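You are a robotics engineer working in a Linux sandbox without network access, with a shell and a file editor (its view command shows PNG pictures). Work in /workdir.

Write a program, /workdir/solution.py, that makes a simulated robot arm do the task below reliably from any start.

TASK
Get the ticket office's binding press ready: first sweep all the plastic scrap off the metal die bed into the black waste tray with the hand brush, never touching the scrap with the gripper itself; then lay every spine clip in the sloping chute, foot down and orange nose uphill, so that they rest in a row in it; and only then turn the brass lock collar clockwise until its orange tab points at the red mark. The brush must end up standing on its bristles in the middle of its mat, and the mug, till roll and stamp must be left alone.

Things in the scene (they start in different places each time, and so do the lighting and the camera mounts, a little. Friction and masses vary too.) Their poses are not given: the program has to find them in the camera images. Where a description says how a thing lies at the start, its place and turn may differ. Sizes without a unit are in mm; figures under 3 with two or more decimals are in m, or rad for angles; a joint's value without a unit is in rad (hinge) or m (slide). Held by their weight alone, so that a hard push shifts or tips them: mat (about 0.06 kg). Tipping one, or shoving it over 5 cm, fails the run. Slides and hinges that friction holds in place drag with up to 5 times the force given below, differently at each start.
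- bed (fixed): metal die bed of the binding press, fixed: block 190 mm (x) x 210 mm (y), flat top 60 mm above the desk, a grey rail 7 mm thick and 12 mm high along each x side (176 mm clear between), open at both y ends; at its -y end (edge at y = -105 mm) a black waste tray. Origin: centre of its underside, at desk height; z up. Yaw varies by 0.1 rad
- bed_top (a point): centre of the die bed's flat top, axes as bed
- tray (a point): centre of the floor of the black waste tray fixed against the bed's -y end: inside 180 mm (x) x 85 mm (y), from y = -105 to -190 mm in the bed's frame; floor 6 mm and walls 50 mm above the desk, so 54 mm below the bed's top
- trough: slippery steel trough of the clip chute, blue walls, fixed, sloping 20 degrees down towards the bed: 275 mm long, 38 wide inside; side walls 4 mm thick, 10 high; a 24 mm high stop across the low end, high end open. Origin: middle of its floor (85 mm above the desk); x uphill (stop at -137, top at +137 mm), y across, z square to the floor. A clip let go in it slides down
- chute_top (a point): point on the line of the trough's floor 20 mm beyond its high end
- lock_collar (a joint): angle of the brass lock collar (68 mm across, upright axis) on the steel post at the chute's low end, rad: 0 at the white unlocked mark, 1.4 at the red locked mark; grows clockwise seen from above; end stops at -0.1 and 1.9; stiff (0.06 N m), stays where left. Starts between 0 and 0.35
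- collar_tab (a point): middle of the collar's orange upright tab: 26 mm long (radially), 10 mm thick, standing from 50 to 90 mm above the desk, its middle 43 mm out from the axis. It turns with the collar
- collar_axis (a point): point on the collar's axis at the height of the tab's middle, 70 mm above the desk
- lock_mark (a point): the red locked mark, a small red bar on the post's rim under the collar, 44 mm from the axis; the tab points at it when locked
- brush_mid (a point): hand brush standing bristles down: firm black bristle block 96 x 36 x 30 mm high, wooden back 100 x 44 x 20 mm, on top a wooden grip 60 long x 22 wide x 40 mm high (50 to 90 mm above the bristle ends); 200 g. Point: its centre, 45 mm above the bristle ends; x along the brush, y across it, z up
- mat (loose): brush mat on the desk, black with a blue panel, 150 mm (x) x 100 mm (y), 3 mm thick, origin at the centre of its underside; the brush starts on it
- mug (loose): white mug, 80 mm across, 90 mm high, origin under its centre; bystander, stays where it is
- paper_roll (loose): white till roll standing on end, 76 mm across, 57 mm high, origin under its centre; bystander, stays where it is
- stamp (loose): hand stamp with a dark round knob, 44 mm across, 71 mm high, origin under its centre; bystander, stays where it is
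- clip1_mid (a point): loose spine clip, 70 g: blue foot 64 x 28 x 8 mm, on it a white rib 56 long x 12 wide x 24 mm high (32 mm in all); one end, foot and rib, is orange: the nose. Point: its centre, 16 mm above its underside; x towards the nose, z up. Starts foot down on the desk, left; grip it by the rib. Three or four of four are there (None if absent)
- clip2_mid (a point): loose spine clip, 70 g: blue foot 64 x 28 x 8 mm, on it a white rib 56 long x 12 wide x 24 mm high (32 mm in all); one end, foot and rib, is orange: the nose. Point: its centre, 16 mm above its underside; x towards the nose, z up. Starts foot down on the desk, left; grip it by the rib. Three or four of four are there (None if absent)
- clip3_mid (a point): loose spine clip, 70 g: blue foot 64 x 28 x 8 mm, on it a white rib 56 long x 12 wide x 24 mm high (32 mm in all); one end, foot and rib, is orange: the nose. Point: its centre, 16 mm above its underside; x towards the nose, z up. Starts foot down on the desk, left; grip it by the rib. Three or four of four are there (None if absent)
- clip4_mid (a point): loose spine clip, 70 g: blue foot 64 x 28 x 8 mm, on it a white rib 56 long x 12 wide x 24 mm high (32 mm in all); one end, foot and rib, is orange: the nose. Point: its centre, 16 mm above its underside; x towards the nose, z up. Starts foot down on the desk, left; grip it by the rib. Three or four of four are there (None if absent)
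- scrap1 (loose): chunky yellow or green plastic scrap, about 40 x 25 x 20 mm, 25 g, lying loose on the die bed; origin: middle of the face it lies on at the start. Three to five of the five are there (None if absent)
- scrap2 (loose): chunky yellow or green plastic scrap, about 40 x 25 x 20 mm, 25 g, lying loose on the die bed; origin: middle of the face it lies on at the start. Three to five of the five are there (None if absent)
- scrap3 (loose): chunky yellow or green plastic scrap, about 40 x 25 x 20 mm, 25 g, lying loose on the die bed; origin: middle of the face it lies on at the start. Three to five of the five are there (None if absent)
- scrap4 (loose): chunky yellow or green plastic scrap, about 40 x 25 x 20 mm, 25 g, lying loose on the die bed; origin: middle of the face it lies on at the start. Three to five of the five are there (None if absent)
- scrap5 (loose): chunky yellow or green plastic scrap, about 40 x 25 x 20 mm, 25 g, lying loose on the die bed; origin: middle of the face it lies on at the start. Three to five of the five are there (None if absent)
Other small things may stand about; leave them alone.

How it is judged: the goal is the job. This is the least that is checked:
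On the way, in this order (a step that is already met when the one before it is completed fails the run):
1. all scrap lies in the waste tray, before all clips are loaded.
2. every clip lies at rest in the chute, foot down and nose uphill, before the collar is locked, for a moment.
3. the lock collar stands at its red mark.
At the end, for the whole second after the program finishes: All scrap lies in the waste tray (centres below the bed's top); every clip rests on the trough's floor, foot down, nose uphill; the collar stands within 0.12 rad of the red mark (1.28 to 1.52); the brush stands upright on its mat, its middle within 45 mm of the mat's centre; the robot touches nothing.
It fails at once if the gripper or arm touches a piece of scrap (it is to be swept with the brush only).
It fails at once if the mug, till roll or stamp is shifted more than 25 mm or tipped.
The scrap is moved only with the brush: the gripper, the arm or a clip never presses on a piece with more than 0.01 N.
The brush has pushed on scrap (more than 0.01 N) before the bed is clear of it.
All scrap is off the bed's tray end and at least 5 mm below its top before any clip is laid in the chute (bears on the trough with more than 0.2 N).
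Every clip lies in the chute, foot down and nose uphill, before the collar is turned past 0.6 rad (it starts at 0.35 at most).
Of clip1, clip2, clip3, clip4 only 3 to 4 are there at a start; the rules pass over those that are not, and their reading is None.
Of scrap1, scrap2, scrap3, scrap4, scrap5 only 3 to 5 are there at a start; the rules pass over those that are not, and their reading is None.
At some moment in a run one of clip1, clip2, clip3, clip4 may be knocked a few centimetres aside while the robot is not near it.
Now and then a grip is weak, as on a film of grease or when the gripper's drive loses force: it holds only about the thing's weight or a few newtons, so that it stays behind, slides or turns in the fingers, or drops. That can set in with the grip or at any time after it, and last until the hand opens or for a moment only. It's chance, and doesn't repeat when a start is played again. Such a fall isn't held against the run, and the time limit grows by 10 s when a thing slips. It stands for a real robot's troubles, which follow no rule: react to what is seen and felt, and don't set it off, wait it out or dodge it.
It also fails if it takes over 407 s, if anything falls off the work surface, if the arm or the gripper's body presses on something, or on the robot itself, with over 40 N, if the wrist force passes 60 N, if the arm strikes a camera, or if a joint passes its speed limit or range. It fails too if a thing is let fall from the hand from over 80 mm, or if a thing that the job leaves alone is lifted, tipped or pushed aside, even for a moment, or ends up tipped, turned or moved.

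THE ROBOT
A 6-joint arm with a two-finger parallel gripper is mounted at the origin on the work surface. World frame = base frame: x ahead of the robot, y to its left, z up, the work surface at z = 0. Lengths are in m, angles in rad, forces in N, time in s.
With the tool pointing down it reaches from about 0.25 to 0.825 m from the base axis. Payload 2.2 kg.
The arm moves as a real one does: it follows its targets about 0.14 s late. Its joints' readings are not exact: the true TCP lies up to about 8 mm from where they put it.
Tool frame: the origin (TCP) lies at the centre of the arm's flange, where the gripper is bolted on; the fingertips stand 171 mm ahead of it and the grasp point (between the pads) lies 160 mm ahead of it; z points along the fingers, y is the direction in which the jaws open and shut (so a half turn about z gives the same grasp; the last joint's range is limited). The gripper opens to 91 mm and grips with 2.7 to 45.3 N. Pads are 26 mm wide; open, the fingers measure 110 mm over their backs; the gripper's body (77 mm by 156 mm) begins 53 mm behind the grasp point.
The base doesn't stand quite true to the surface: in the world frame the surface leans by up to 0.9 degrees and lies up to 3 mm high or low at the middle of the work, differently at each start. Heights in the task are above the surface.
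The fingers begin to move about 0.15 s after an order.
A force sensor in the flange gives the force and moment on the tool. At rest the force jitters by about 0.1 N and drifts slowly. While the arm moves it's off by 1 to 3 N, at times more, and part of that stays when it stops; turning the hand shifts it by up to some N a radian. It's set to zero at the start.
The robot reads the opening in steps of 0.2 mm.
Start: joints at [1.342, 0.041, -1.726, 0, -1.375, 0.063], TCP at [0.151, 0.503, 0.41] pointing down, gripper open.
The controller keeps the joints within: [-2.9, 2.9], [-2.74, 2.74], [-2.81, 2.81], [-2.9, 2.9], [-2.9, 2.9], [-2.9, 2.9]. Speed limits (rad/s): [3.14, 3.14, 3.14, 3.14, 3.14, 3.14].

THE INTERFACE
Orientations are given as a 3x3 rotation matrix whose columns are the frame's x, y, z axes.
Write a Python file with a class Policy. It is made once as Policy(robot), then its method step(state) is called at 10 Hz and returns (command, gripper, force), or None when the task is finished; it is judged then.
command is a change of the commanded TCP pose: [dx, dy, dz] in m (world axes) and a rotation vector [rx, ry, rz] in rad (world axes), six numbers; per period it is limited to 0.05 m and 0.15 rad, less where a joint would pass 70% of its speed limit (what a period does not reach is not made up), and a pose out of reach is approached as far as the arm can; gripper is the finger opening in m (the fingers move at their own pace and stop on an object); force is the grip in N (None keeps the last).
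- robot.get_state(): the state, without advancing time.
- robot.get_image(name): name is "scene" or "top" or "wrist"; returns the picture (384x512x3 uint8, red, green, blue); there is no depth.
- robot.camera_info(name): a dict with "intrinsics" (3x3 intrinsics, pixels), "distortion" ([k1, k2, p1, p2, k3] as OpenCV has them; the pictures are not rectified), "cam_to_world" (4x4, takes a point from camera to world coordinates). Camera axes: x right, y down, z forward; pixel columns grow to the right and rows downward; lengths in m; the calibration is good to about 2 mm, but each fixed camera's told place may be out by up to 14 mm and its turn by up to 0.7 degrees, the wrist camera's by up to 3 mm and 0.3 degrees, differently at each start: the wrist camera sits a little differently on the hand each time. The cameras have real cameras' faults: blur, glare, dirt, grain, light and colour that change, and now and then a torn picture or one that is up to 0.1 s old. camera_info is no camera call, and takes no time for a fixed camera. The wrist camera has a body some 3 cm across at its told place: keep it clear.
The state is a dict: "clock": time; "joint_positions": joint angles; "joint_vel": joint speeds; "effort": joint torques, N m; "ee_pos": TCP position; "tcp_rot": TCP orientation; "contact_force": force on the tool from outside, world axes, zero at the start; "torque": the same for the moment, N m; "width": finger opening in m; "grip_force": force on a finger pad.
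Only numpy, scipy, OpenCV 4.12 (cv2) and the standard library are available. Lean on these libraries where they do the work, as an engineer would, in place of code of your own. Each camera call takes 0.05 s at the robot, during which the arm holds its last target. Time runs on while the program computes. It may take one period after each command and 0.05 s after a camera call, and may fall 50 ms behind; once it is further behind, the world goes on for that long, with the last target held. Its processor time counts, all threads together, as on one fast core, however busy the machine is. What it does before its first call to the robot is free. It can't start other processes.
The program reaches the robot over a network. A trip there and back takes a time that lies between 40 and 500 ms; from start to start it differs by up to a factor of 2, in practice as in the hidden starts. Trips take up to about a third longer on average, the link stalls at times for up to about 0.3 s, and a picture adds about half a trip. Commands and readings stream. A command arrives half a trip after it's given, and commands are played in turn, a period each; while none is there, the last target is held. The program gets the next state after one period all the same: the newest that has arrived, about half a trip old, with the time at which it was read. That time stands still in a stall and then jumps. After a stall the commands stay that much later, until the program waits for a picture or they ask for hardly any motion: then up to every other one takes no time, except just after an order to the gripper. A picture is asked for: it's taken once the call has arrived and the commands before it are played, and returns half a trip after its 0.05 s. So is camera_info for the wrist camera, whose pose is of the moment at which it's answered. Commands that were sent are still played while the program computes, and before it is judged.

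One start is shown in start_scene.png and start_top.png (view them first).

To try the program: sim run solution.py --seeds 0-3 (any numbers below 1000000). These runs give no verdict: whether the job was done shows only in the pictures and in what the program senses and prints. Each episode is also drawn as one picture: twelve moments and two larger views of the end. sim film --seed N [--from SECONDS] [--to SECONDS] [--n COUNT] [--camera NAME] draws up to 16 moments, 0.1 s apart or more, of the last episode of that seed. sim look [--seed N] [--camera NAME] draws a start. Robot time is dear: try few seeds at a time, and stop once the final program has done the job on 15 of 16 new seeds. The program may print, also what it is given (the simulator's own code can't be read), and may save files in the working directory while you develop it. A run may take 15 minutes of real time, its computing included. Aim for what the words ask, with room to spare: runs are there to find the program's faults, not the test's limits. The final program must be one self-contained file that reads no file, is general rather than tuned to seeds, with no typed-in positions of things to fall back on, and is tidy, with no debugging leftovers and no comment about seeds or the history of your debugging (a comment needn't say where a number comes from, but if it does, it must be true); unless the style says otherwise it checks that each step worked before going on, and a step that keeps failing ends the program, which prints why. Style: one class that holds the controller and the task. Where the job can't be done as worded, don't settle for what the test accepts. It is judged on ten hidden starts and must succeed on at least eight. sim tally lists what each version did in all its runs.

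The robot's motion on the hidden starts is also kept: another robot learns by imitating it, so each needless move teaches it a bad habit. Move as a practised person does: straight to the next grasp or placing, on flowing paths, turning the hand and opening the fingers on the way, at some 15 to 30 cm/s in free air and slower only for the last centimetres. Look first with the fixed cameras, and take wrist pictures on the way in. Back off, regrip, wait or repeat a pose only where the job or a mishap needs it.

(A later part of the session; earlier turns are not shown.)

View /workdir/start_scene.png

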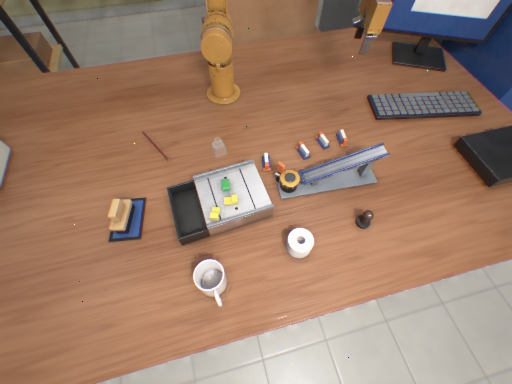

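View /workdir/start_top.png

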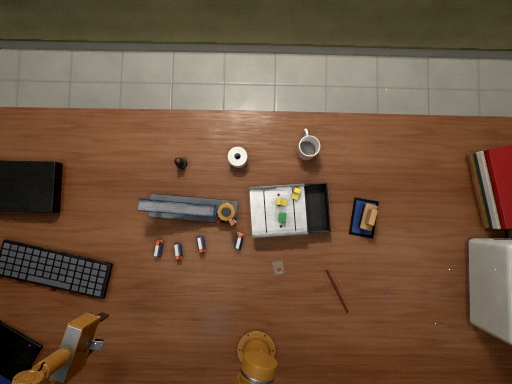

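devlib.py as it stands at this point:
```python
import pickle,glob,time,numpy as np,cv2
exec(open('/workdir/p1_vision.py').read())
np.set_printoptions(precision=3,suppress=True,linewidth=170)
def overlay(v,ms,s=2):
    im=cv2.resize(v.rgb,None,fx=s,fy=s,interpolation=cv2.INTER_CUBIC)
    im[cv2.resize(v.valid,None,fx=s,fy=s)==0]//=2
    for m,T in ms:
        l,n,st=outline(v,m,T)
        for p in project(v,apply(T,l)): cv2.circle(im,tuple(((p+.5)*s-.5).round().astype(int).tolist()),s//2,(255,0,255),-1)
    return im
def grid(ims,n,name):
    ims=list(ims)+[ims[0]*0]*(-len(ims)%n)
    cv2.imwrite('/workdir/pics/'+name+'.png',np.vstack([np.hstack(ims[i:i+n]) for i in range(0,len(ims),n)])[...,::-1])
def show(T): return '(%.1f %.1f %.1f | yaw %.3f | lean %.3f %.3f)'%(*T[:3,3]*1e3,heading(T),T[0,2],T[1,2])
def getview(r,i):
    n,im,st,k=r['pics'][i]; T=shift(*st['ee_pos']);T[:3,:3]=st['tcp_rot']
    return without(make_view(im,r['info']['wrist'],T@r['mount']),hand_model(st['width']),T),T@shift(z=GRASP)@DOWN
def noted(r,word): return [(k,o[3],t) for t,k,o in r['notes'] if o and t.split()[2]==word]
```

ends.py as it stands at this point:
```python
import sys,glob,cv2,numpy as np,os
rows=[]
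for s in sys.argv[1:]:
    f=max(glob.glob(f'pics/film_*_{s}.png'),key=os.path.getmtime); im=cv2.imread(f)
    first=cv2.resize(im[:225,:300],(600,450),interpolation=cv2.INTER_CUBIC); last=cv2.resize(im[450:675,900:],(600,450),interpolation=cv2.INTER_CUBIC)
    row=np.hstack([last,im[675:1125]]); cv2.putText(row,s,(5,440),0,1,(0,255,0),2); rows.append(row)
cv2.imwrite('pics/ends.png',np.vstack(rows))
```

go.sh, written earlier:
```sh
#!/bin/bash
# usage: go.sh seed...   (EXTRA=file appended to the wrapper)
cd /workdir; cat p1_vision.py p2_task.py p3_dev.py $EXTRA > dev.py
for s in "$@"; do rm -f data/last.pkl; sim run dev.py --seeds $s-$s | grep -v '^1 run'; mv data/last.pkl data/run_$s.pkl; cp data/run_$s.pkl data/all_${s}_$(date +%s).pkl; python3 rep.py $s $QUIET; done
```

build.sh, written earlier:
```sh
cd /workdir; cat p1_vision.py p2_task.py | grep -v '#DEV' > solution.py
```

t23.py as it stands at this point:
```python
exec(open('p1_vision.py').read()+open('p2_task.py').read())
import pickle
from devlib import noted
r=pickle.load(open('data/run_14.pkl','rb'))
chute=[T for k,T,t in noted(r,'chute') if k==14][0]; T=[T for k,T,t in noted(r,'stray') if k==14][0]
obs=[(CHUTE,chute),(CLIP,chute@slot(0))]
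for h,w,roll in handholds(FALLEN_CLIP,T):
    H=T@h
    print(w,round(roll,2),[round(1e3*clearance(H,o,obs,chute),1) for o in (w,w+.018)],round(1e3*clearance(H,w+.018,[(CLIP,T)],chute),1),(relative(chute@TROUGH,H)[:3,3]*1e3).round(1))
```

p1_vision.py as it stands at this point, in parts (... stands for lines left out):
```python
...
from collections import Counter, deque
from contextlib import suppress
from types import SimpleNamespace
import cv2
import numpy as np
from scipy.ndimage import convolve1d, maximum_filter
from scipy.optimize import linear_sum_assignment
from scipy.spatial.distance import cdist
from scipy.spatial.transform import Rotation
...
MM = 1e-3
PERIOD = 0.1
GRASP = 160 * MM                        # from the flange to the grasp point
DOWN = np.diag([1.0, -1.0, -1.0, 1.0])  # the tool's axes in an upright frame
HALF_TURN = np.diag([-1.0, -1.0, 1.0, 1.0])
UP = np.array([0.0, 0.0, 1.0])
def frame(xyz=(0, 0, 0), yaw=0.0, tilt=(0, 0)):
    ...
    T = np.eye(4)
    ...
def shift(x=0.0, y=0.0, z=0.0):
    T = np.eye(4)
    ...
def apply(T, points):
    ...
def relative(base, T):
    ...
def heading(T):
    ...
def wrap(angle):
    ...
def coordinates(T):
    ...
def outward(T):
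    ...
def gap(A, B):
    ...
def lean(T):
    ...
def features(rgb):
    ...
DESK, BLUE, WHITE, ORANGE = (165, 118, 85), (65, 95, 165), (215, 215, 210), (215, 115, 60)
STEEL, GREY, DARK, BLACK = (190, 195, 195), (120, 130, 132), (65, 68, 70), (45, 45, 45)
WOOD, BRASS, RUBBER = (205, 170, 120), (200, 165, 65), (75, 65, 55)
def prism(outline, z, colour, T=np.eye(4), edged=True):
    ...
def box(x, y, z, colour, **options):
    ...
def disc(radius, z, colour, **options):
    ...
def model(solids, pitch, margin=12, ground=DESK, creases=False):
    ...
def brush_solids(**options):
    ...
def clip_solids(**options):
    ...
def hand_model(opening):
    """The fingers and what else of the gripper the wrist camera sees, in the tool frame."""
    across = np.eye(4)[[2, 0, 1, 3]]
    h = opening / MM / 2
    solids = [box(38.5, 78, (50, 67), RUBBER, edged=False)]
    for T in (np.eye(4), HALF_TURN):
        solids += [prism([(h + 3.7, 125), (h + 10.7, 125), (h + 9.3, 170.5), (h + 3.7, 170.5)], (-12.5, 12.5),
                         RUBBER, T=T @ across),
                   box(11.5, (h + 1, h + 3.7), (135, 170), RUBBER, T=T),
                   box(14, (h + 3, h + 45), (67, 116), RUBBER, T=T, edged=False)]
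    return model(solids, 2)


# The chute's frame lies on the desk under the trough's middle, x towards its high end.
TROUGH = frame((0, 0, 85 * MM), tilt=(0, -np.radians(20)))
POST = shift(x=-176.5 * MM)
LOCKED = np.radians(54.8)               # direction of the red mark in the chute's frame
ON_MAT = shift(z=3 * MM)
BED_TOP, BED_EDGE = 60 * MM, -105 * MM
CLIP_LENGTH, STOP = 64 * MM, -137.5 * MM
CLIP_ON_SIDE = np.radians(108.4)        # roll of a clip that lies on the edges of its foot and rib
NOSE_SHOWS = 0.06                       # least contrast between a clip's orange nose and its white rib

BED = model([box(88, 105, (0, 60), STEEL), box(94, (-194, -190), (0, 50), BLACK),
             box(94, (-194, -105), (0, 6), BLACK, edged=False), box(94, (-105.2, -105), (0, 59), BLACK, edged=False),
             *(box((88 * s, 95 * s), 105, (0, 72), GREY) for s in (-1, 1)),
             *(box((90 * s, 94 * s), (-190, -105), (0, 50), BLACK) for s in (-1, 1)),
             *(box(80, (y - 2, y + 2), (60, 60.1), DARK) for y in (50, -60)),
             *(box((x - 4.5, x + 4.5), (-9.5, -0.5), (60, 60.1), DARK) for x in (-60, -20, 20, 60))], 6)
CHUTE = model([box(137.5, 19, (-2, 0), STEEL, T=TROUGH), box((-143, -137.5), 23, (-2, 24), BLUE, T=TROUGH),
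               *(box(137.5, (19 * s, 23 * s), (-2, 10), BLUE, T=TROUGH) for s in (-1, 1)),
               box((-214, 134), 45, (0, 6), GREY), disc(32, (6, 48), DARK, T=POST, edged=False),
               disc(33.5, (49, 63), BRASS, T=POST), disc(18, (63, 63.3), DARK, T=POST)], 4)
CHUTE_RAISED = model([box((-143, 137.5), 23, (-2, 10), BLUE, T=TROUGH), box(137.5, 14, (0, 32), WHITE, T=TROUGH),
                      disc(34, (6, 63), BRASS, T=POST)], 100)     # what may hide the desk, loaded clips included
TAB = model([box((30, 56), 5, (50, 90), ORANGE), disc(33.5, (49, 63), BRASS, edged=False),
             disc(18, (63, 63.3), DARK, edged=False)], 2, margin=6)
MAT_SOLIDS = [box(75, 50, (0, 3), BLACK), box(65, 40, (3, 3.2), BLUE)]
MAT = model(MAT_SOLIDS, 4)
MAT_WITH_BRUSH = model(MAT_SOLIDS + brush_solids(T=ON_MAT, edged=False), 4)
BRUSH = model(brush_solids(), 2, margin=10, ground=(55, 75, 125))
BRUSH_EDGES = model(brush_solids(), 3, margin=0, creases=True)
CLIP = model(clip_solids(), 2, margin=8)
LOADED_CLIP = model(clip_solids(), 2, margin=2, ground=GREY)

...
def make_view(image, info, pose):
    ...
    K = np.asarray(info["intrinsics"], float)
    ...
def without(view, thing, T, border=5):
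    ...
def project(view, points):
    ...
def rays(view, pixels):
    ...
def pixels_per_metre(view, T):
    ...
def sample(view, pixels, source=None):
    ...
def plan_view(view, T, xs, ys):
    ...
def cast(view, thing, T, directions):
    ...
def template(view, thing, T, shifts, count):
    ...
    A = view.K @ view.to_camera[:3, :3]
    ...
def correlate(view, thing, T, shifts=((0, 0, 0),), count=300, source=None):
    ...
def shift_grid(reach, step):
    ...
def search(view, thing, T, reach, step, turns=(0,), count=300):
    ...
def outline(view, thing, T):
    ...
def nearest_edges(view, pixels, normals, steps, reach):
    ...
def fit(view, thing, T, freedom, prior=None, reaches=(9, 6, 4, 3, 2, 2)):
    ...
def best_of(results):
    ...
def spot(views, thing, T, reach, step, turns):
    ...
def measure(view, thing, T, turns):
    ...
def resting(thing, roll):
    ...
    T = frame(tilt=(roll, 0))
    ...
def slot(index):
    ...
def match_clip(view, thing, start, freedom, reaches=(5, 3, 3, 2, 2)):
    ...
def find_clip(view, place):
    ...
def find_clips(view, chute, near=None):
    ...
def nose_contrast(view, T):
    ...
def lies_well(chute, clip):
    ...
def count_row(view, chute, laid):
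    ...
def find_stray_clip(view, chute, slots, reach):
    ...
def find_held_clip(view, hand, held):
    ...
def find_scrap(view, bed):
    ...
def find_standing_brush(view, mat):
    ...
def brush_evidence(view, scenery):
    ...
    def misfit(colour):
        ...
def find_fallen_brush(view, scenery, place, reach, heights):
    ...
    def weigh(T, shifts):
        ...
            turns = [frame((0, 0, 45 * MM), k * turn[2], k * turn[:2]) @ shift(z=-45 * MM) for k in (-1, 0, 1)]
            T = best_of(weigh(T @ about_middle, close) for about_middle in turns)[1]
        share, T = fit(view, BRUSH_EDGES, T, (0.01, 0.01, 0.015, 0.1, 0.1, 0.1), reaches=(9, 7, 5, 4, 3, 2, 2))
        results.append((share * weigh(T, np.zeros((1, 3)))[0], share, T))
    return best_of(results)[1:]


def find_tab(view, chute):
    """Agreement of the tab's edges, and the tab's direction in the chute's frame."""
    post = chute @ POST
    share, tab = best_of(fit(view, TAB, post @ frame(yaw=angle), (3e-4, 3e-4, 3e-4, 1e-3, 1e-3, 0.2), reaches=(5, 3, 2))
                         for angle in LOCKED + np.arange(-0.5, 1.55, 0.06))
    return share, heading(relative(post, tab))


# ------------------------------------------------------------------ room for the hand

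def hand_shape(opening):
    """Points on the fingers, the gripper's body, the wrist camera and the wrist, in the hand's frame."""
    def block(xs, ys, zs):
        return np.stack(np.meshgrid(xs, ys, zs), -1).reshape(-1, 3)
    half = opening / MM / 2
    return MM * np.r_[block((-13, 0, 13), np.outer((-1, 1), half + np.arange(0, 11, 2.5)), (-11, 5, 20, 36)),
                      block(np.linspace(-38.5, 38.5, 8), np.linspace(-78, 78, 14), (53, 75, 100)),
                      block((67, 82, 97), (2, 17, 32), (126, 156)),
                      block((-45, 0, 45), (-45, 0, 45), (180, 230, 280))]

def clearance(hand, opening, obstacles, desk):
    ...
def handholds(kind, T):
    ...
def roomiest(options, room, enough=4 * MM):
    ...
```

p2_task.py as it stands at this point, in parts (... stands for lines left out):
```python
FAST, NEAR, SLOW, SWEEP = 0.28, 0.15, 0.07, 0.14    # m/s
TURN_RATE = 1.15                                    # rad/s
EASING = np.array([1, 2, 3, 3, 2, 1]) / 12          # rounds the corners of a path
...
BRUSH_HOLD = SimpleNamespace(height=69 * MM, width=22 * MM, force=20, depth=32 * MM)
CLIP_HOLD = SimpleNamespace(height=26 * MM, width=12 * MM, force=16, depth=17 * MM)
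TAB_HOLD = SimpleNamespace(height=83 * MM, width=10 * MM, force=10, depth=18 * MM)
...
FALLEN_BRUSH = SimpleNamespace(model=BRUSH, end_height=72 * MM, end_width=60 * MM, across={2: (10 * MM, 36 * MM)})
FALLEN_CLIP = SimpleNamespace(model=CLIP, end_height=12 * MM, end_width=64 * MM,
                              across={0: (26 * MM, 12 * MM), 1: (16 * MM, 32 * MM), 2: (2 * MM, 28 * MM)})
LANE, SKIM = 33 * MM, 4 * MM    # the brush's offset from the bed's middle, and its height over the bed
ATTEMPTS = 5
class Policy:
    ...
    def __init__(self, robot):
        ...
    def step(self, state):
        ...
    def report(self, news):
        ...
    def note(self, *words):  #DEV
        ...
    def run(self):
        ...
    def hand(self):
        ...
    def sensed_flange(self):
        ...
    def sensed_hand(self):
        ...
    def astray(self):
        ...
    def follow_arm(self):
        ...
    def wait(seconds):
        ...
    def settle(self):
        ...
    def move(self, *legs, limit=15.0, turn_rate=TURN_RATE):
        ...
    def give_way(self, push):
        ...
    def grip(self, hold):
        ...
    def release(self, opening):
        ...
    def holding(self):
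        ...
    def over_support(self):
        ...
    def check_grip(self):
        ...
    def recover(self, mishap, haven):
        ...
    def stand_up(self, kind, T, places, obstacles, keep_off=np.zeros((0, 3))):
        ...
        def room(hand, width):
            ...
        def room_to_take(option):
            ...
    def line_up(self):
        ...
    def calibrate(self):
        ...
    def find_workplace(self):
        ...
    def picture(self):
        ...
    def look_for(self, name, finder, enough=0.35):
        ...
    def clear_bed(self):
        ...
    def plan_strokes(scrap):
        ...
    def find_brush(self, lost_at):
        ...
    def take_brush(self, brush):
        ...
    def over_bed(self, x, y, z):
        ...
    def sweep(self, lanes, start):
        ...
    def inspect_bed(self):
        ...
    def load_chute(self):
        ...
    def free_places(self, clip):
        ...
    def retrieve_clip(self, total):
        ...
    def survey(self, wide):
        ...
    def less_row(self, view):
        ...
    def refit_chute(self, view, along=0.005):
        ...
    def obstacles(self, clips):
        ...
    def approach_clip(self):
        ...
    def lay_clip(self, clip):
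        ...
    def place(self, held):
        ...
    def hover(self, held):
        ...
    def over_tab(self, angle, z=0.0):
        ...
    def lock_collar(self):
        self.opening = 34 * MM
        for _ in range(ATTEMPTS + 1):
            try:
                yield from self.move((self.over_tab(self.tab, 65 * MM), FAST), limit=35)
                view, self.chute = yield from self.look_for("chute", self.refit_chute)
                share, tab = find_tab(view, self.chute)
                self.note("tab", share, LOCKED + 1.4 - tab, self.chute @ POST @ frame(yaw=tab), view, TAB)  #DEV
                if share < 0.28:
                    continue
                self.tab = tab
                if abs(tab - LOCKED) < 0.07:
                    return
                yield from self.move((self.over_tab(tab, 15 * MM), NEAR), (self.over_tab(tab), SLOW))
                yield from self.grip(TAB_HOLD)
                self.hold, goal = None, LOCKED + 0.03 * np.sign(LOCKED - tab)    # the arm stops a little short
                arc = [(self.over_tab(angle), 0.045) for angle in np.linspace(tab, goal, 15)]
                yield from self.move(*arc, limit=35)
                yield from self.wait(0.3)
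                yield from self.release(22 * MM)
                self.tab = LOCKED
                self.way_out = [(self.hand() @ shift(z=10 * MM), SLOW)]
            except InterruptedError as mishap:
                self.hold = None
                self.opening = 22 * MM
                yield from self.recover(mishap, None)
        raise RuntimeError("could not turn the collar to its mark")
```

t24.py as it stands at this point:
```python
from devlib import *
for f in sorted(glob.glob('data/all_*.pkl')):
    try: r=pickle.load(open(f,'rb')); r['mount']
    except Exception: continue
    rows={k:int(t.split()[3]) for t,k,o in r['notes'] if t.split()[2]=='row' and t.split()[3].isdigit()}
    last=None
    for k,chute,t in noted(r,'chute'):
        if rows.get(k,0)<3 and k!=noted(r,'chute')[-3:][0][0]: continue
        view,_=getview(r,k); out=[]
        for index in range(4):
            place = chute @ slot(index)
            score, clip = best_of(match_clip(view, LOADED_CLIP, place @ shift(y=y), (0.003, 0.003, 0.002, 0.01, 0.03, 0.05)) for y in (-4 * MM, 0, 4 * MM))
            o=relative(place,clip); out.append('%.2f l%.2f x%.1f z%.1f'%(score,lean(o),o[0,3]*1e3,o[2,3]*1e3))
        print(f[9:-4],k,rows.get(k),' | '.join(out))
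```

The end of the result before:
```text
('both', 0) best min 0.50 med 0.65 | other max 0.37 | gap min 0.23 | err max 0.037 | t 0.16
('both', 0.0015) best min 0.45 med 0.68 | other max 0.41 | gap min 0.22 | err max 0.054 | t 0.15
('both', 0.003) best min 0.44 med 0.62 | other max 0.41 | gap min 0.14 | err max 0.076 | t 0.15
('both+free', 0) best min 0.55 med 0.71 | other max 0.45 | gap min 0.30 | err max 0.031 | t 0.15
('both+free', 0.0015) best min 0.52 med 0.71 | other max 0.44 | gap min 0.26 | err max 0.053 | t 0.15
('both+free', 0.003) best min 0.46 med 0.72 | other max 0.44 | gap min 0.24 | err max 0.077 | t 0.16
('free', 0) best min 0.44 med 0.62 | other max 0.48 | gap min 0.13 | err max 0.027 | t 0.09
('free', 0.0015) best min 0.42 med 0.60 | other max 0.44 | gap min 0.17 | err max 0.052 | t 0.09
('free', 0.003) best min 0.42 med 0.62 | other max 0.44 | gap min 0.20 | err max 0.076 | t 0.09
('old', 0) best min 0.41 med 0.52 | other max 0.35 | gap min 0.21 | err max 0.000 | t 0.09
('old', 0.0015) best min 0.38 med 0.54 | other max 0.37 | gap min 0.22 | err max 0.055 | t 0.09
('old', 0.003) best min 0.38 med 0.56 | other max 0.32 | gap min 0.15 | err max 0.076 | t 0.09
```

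```bash
cd /workdir; cat > collaronly.txt <<'E'
    def clear_bed(s):
        yield
    def load_chute(s):
        yield from s.survey(True)
        yield from s.survey(False)
E
EXTRA=collaronly.txt ./go.sh 300 | grep -v ' clip ('; python3 - <<'E'
from devlib import *
r=pickle.load(open('data/run_300.pkl','rb')); ims=[]
for k,T,t in noted(r,'tab')[:1]+noted(r,'tab')[-1:]:
    v,_=getview(r,k); ch=[c for kk,c,_ in noted(r,'chute') if kk==k][0]; ims+=[overlay(v,[]),overlay(v,[(TAB,T),(CHUTE,ch)])]
grid(ims,2,'t')
E
```

View /workdir/pics/t.png

```text
seed 300: ran (18.47 s, 0.88 s of it while the program computed)
  peaks (forces smoothed over 0.04 s; joint_speed as a share of its limit): {'wrist_N': 18.42, 'joint_speed': 0.37}
  printed:
    2.3 s: the bed is clear and the brush is back on its mat
    7.5 s: 0 clips lie in the chute
    16.9 s: the collar's tab is 0.02 rad from the red mark
seed 300 drawn, picture: /workdir/pics/film_66_300.png
   0.0 #0 fingers 0.686 (-1.0 1.5 0.0|0.000|-0.000 0.000)
   0.0 #2 spot 0.757 0.672 0.793
   5.5 #3 chute 0.914 (620.4 252.8 8.1|1.603|-0.000 -0.005)
   5.5 #3 row 0 tab 0.144
   7.5 #4 chute 0.884 (621.1 253.6 8.2|1.603|-0.005 -0.006)
   7.5 #4 row 0 tab 0.152
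   10.2 #5 chute 0.699 (624.0 252.9 8.4|1.602|-0.008 -0.006)
   10.2 #5 tab 0.294 0.156 (629.6 76.5 7.3|-2.480|-0.008 -0.006)
   12.3 #5 grip 10.000 9.983
   16.9 #6 chute 0.709 (622.9 251.6 7.8|1.602|-0.008 -0.008)
   16.9 #6 tab 0.530 1.420 (628.5 75.2 6.4|2.539|-0.008 -0.008)
```

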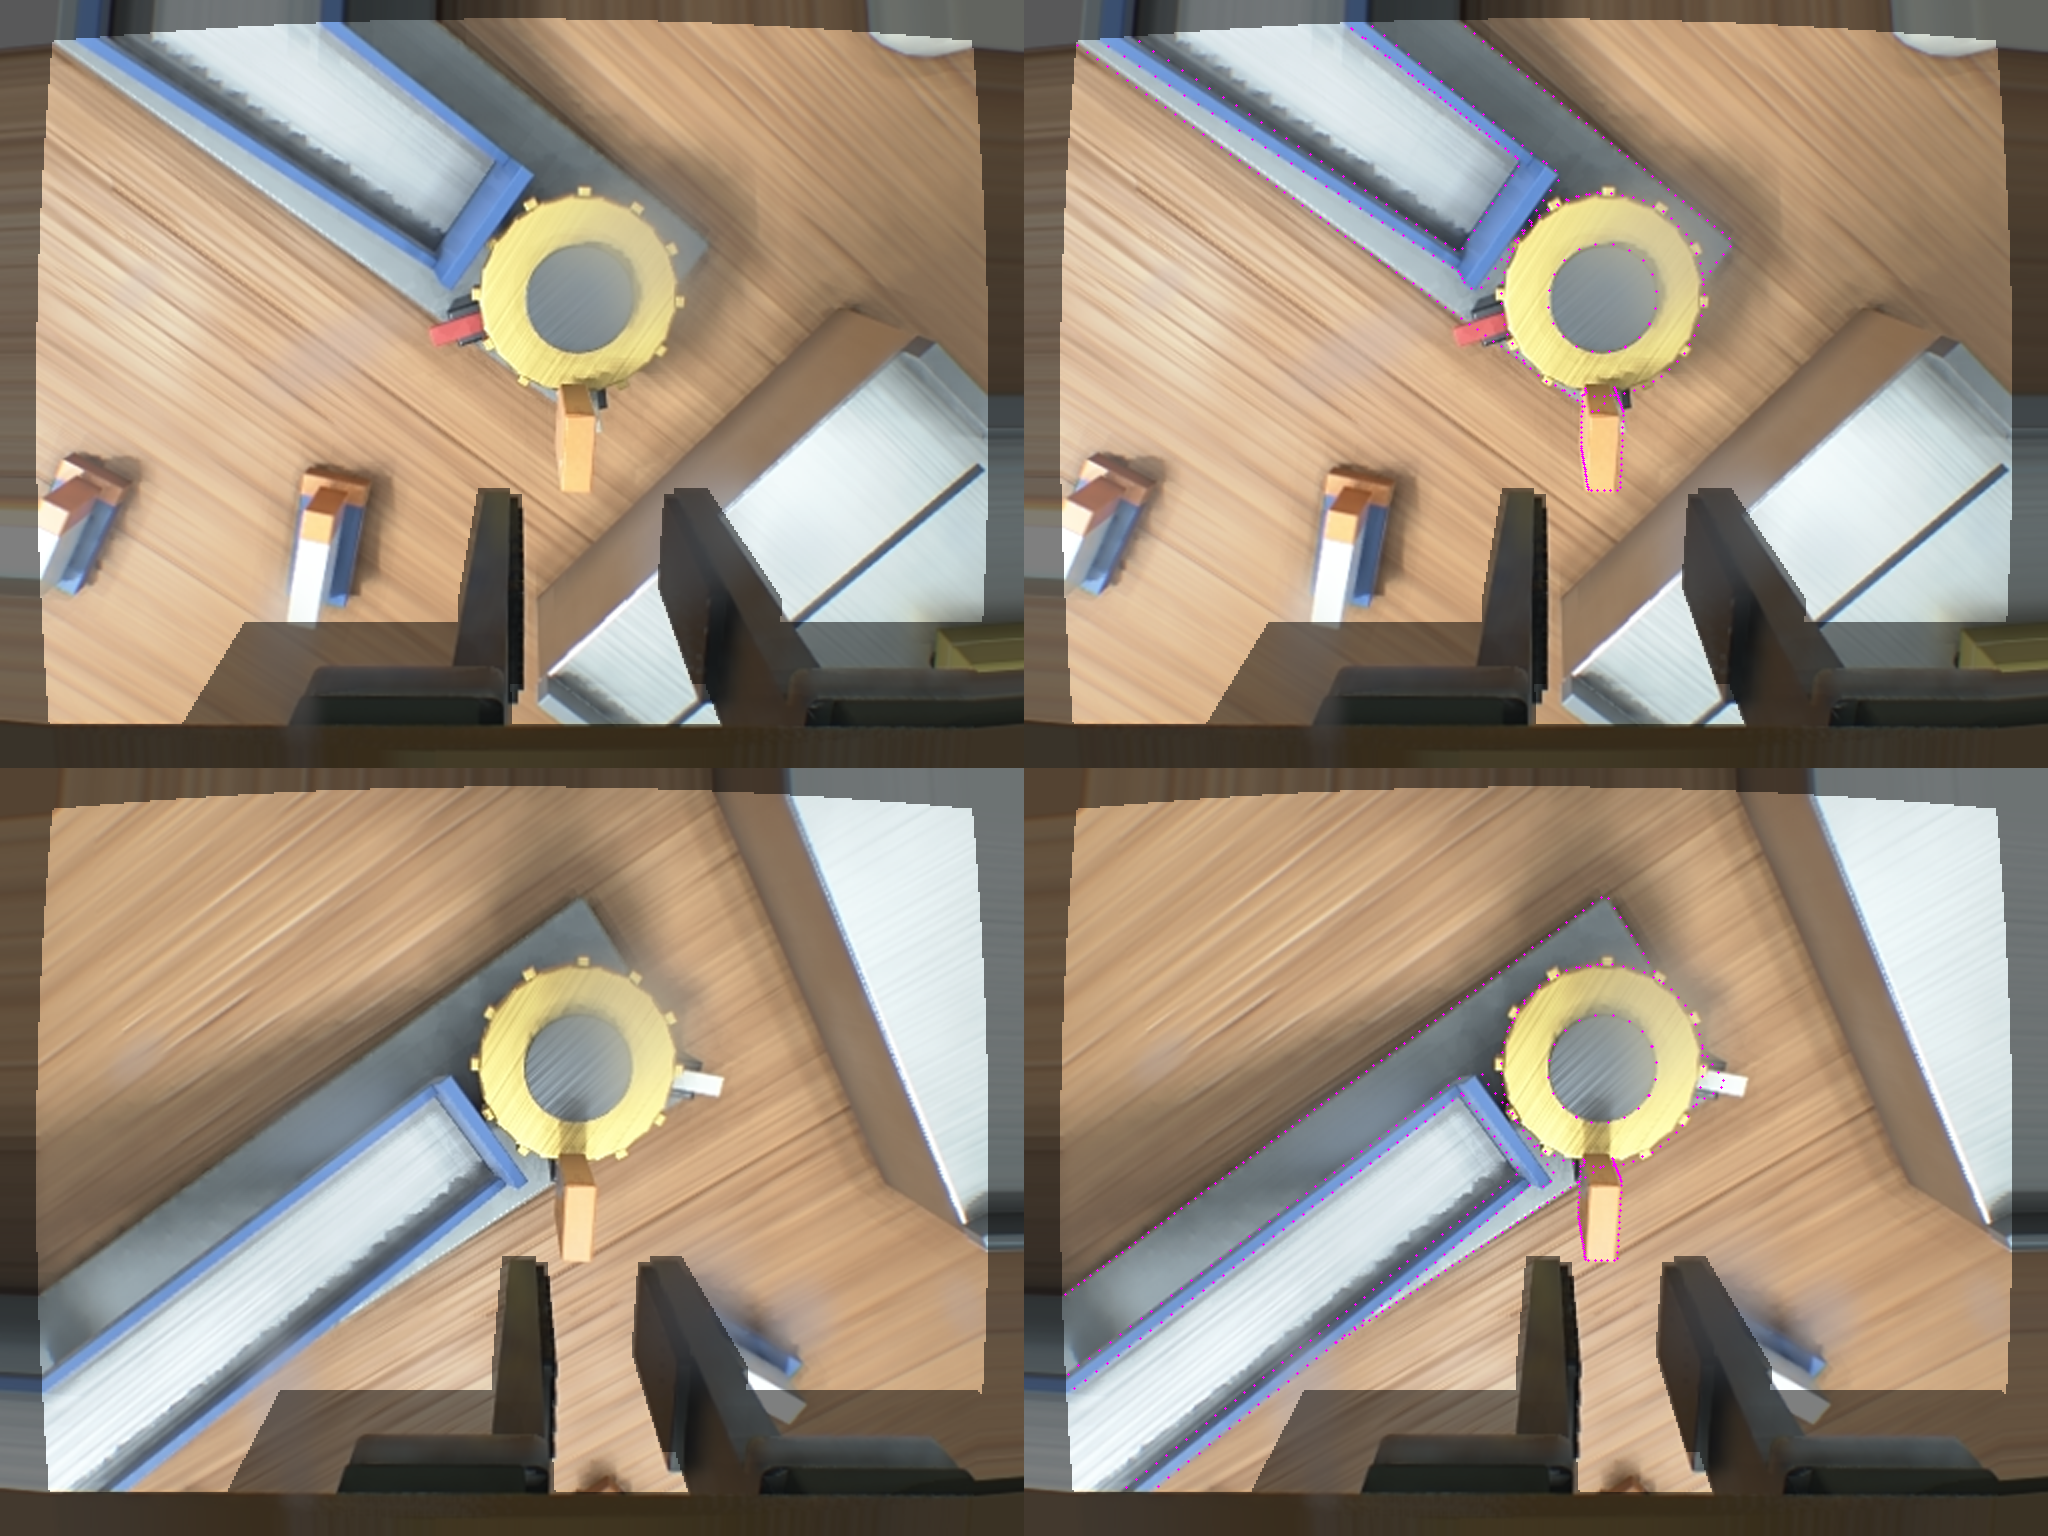

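```bash
cd /workdir; python3 - <<'E'
s=open('p1_vision.py').read()
old=s[s.index("TAB = model("):s.index("MAT_SOLIDS")]
new='''TAB = model([box((30, 56), 5, (50, 90), ORANGE), disc(33.5, (49, 63), BRASS, edged=False),
             disc(18, (63, 63.3), DARK, edged=False)], 2)
TAB_EDGES = model(TAB.solids, 2, creases=True)
'''
s=s.replace(old,new)
old=s[s.index("def find_tab("):s.index("# ------------------------------------------------------------------ room")]
new='''def find_tab(view, chute):
    """Agreement of the tab's edges, and the tab's direction in the chute's frame.

    In bright light its colour is close to the desk's, so its edges of any colour count for half.
    """
    post, freedom, options = chute @ POST, (0.001, 0.001, 0.001, 0.001, 0.001, 0.2), []
    for angle in LOCKED + np.arange(-0.5, 1.55, 0.06):
        coloured, tab = fit(view, TAB, post @ frame(yaw=angle), freedom, reaches=(5, 3, 2))
        plain, tab = fit(view, TAB_EDGES, tab, freedom, reaches=(3, 2))
        x, y, _ = apply(relative(post, tab), (43 * MM, 0, 70 * MM))
        options.append(((coloured + plain) / 2, np.arctan2(y, x)))
    return best_of(options)


'''
s=s.replace(old,new)
open('p1_vision.py','w').write(s)
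s=open('p2_task.py').read()
s=s.replace("""                if share < 0.28:
""","""                if share < (0.3 if abs(tab - self.tab) < 0.12 else 0.45):     # a surprise needs better evidence
""")
open('p2_task.py','w').write(s)
E
cat > t31.py <<'E'
from devlib import *
for f in sorted(glob.glob('data/all_*.pkl')):
    try: r=pickle.load(open(f,'rb')); r['mount']
    except Exception: continue
    ks={k:T for k,T,t in noted(r,'tab')}
    if not ks and '214' not in f: continue
    out=[]
    for k,chute,t in noted(r,'chute'):
        s,a=find_tab(getview(r,k)[0],chute); out.append('%s%d: %.2f a%.3f (%s)'%('H' if k in ks else '#',k,s,LOCKED+1.4-a,'%.3f'%(LOCKED+1.4-heading(relative(chute,ks[k]))) if k in ks else ''))
    print(f[9:-15],' | '.join(out))
E
python3 t31.py
```

```text
0 #6: 0.85 a0.279 () | H14: 0.00 a1.900 (1.950) | H15: 0.58 a0.328 (0.322) | H16: 0.55 a0.990 (0.980)
100 #6: 0.74 a0.312 () | #13: 0.75 a0.307 () | H14: 0.71 a0.342 (0.323) | H15: 0.64 a1.385 (1.383)
1 #6: 0.71 a0.027 () | H14: 0.00 a1.900 (1.950) | H15: 0.84 a0.081 (0.083) | H16: 0.84 a1.345 (0.258)
214 #6: 0.72 a0.011 () | #15: 0.61 a0.006 () | #16: 0.35 a1.937 ()
2 #6: 0.92 a0.301 () | H14: 0.86 a0.295 (0.284) | H15: 0.66 a0.329 (0.312) | H16: 0.60 a1.389 (0.240)
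300 #3: 0.68 a0.145 () | #4: 0.71 a0.156 () | H5: 0.57 a0.171 (0.156) | H6: 0.76 a1.421 (1.420)
3 #6: 0.93 a0.061 () | H12: 0.94 a0.065 (0.060) | H13: 0.75 a0.077 (0.050) | H14: 0.69 a1.337 (0.485)
4 #6: 0.78 a0.306 () | H14: 0.75 a0.298 (0.294) | H15: 0.88 a0.326 (0.329) | H16: 0.73 a1.353 (0.379)
5 #7: 0.94 a0.102 () | #15: 0.85 a0.102 () | H16: 0.80 a0.118 (0.106) | H17: 0.63 a1.371 (1.368)
6 #6: 0.75 a-0.002 () | #16: 0.76 a-0.009 () | H17: 0.75 a0.014 (0.021) | H18: 0.69 a1.367 (1.363)
```

```bash
cd /workdir; sh build.sh; awk 'length>120{print FILENAME": "FNR": "length}' solution.py; sim run solution.py --seeds 400-403 | grep -v drawn; python3 ends.py 400 401 402 403
```

View /workdir/pics/ends.png

```text
seed 400: ran (86.91 s, 1.87 s of it while the program computed)
  peaks (forces smoothed over 0.04 s; joint_speed as a share of its limit): {'wrist_N': 22.42, 'joint_speed': 0.47}
  printed:
    30.1 s: the bed is clear and the brush is back on its mat
    76.5 s: 4 clips lie in the chute
    85.3 s: the collar's tab is 0.01 rad from the red mark
seed 401: ran (80.98 s, 1.92 s of it while the program computed)
  peaks (forces smoothed over 0.04 s; joint_speed as a share of its limit): {'wrist_N': 18.62, 'joint_speed': 0.52}
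  printed:
    21.8 s: the bed is clear and the brush is back on its mat
    70.0 s: 4 clips lie in the chute
    79.3 s: the collar's tab is 0.02 rad from the red mark
seed 402: ran (82.21 s, 1.63 s of it while the program computed)
  peaks (forces smoothed over 0.04 s; joint_speed as a share of its limit): {'wrist_N': 18.74, 'joint_speed': 0.51}
  printed:
    22.3 s: the bed is clear and the brush is back on its mat
    71.1 s: 4 clips lie in the chute
    80.6 s: the collar's tab is 0.01 rad from the red mark
seed 403: ran (74.04 s, 2.12 s of it while the program computed)
  peaks (forces smoothed over 0.04 s; joint_speed as a share of its limit): {'wrist_N': 19.61, 'joint_speed': 0.56}
  printed:
    23.1 s: the bed is clear and the brush is back on its mat
    62.3 s: 3 clips lie in the chute
    72.4 s: the collar's tab is 0.02 rad from the red mark
4 run
```

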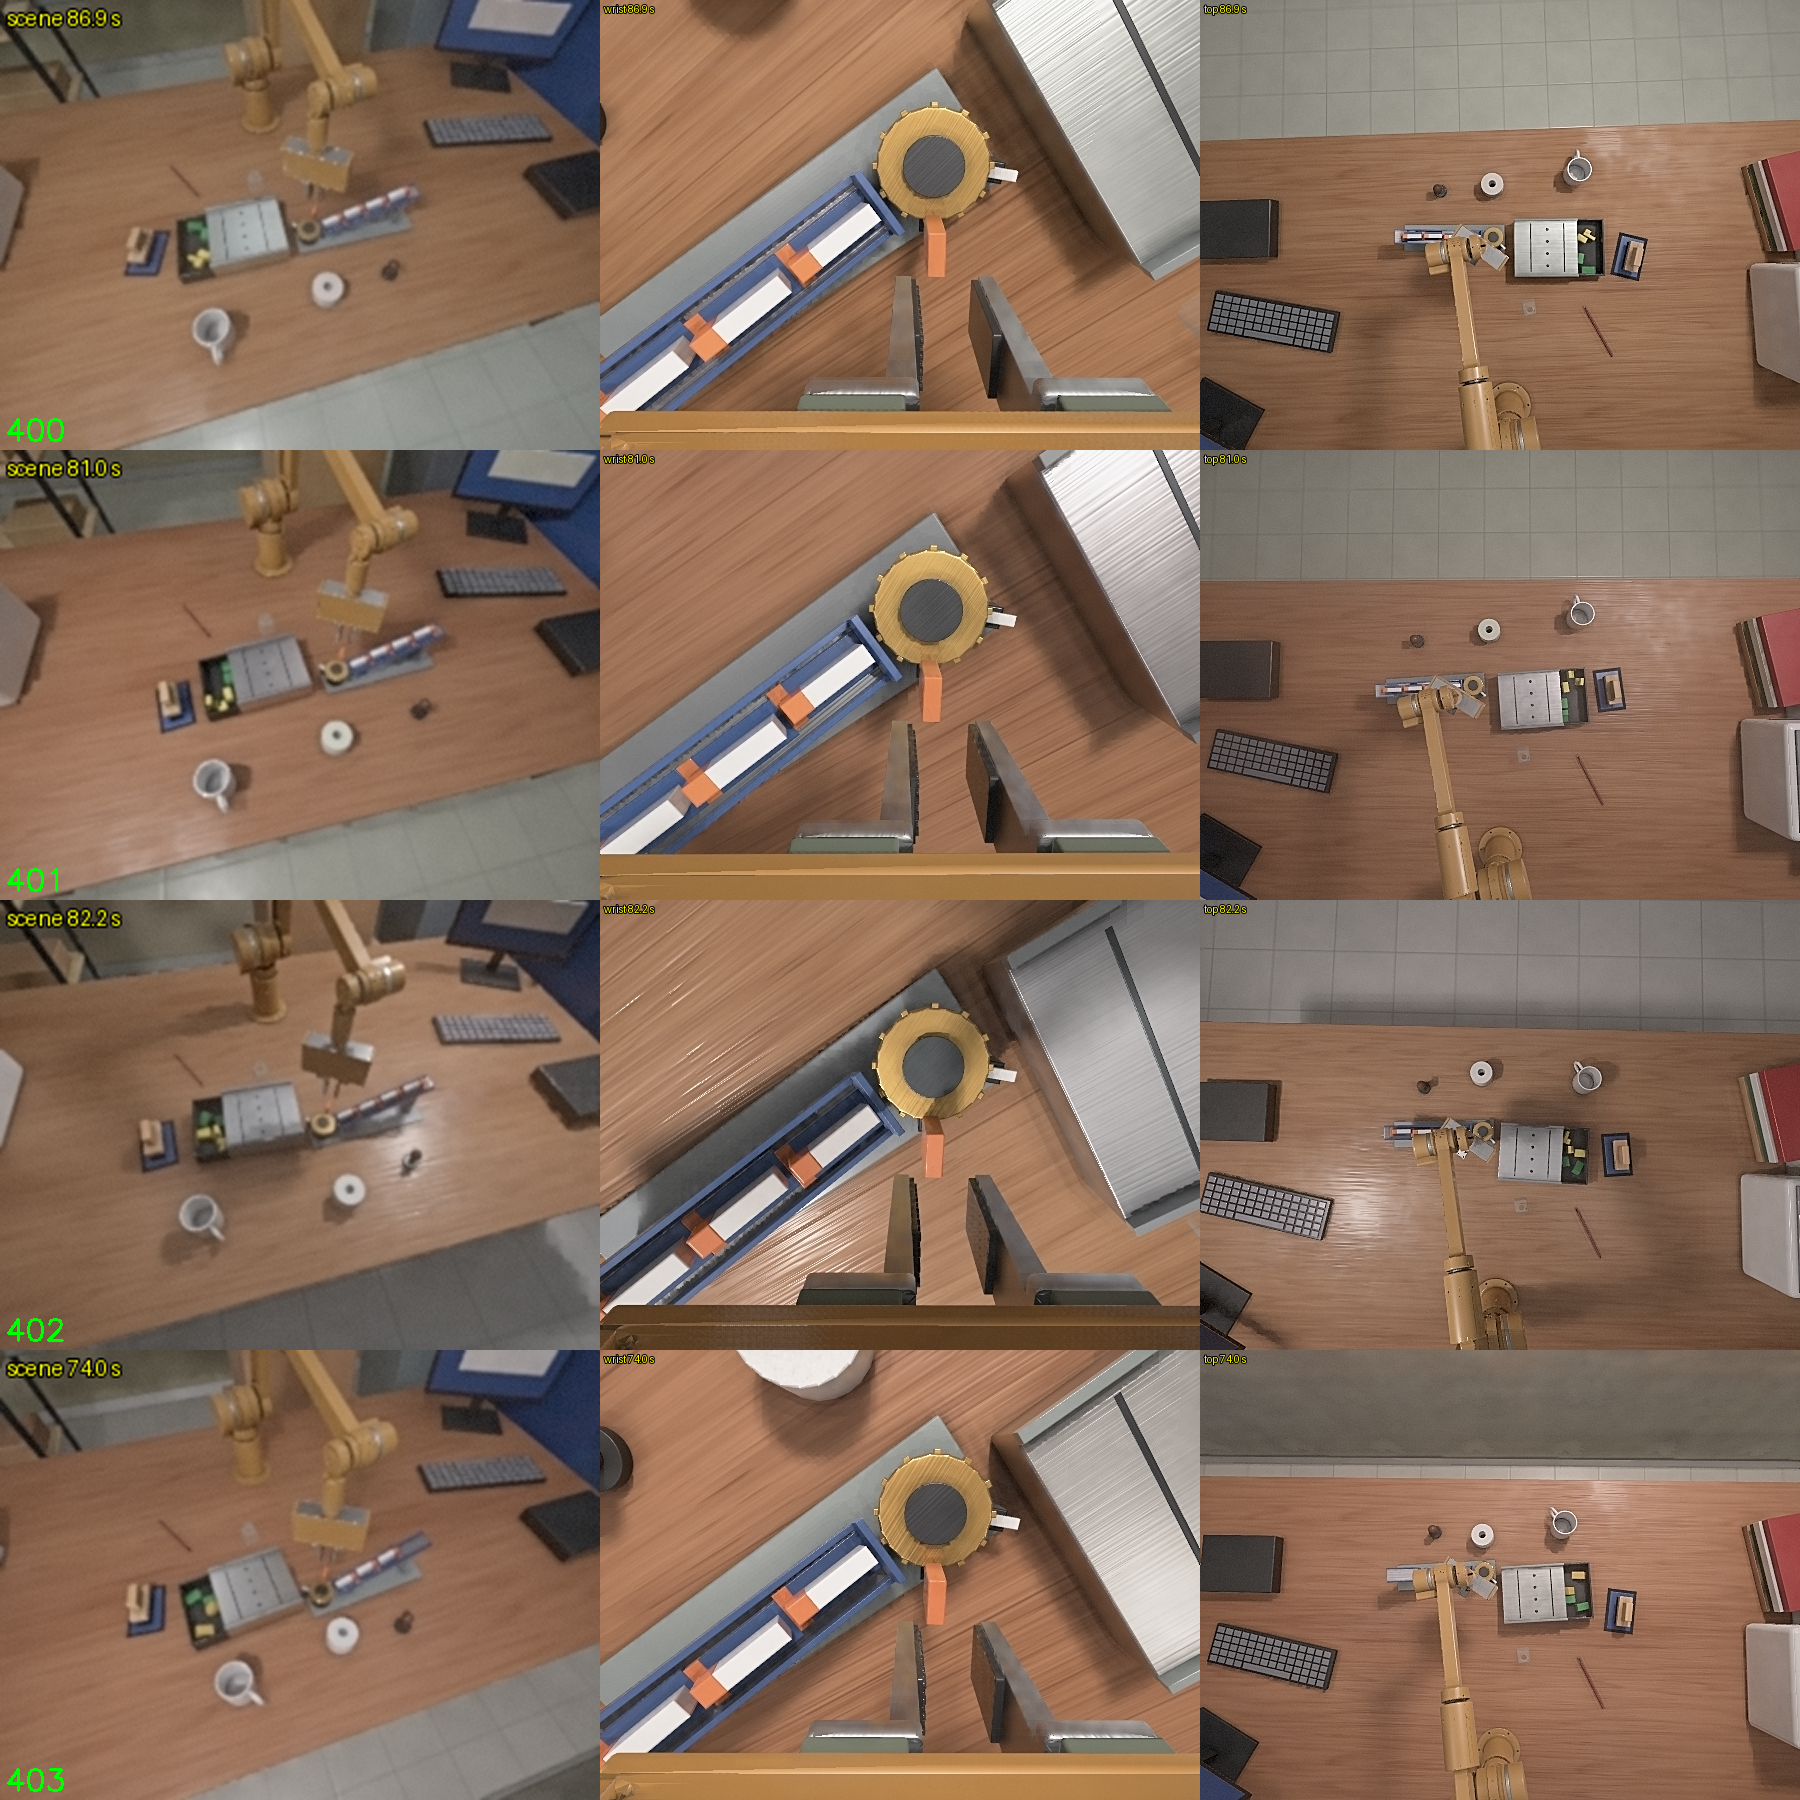

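```bash
cd /workdir; sim film --seed 400 --from 11 --to 30 --n 16 --camera wrist
```

View /workdir/pics/part_7_400.png

```text
picture: /workdir/pics/part_7_400.png
```

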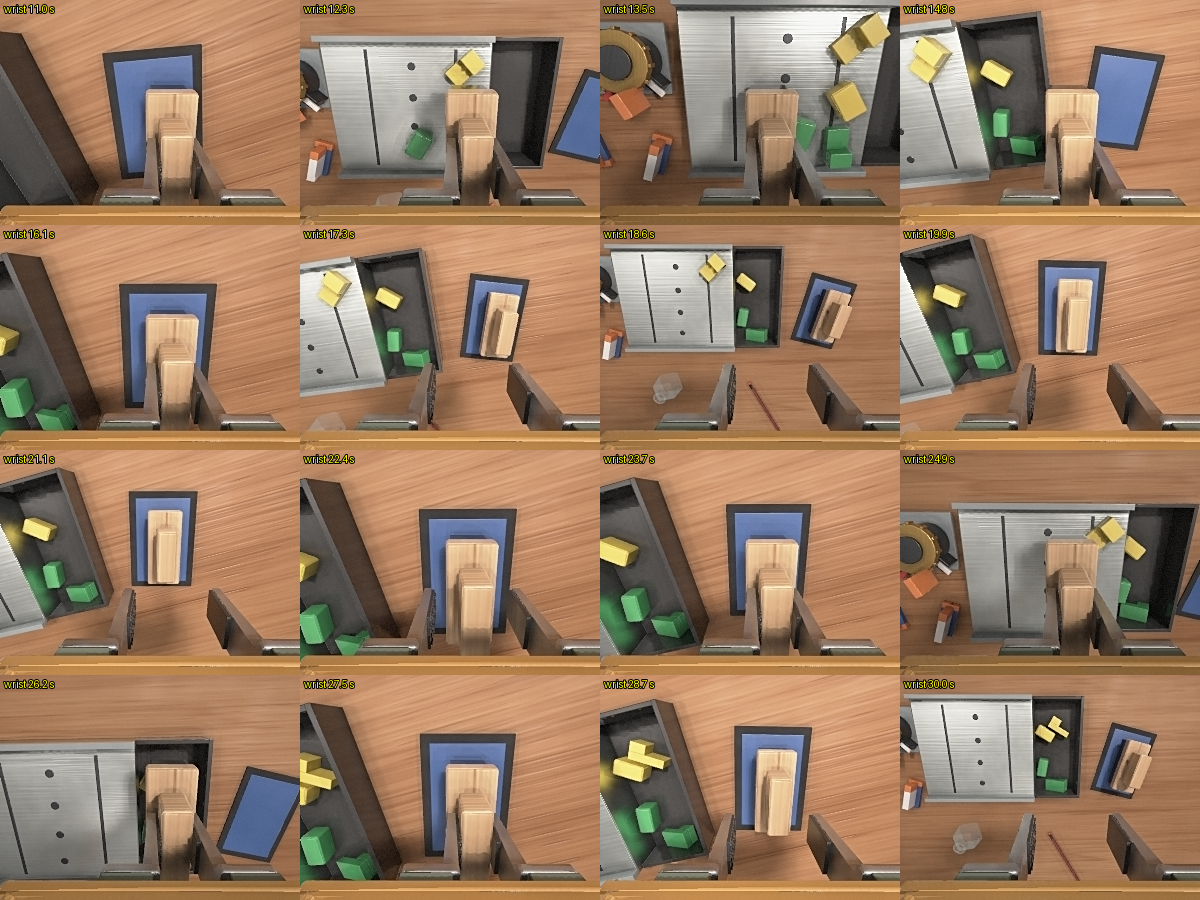

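```bash
cd /workdir; cat > bedonly.txt <<'E'
    def find_brush(s,l):
        raise RuntimeError('test over'); yield
E
EXTRA=bedonly.txt ./go.sh 400 | tail -3; cat > t32.py <<'E'
from devlib import *
ims=[];seen_=set()
for f in sorted(glob.glob('data/all_*.pkl'))[::-1]:
    try: r=pickle.load(open(f,'rb')); r['mount']
    except Exception: continue
    b=noted(r,'bed'); s=f[9:-15]
    if not b or s in seen_: continue
    seen_.add(s)
    for k,bed,t in ([b[0],b[-1]] if len(b)>1 else b):
        v,_=getview(r,k); step=2*MM
        pts,seen,us=plan_view(v,bed@shift(z=BED_TOP+5*MM),np.arange(-.084,.085,step),np.arange(BED_EDGE,-BED_EDGE,step))
        rgb=sample(v,project(v,apply(bed@shift(z=BED_TOP+5*MM),pts)),v.rgb)[0]
        g=seen[...,2]-np.percentile(seen[...,2][us],30); y=np.percentile(seen[...,1][us],70)-seen[...,1]
        lv=lambda a,t:np.dstack([(a>t)*255,np.clip(a/t/3,0,1)*255,np.clip(a/t/3,0,1)*255]).astype(np.uint8)
        op=lambda a:cv2.morphologyEx((a*us).astype(np.float32),cv2.MORPH_OPEN,np.ones((4,4),np.uint8))
        c=g+.5*y
        im=np.hstack([rgb,lv(op(g),.15),lv(op(c),.25)]); im=cv2.resize(im,None,fx=1.5,fy=1.5); cv2.putText(im,'%s#%d %.2f %.2f'%(s,k,op(g).max(),op(c).max()),(130,150),0,.5,(255,255,0),1); ims.append(im)
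grid(ims,4,'t')
E
python3 t32.py
```

View /workdir/pics/t.png

```text
   0.0 #2 spot 0.766 0.734 0.726
   5.9 #3 bed 0.755 (530.9 -140.1 8.8|-0.031|-0.003 0.008)
   5.9 #3 scrap 674 [-0.02   0.011]
```

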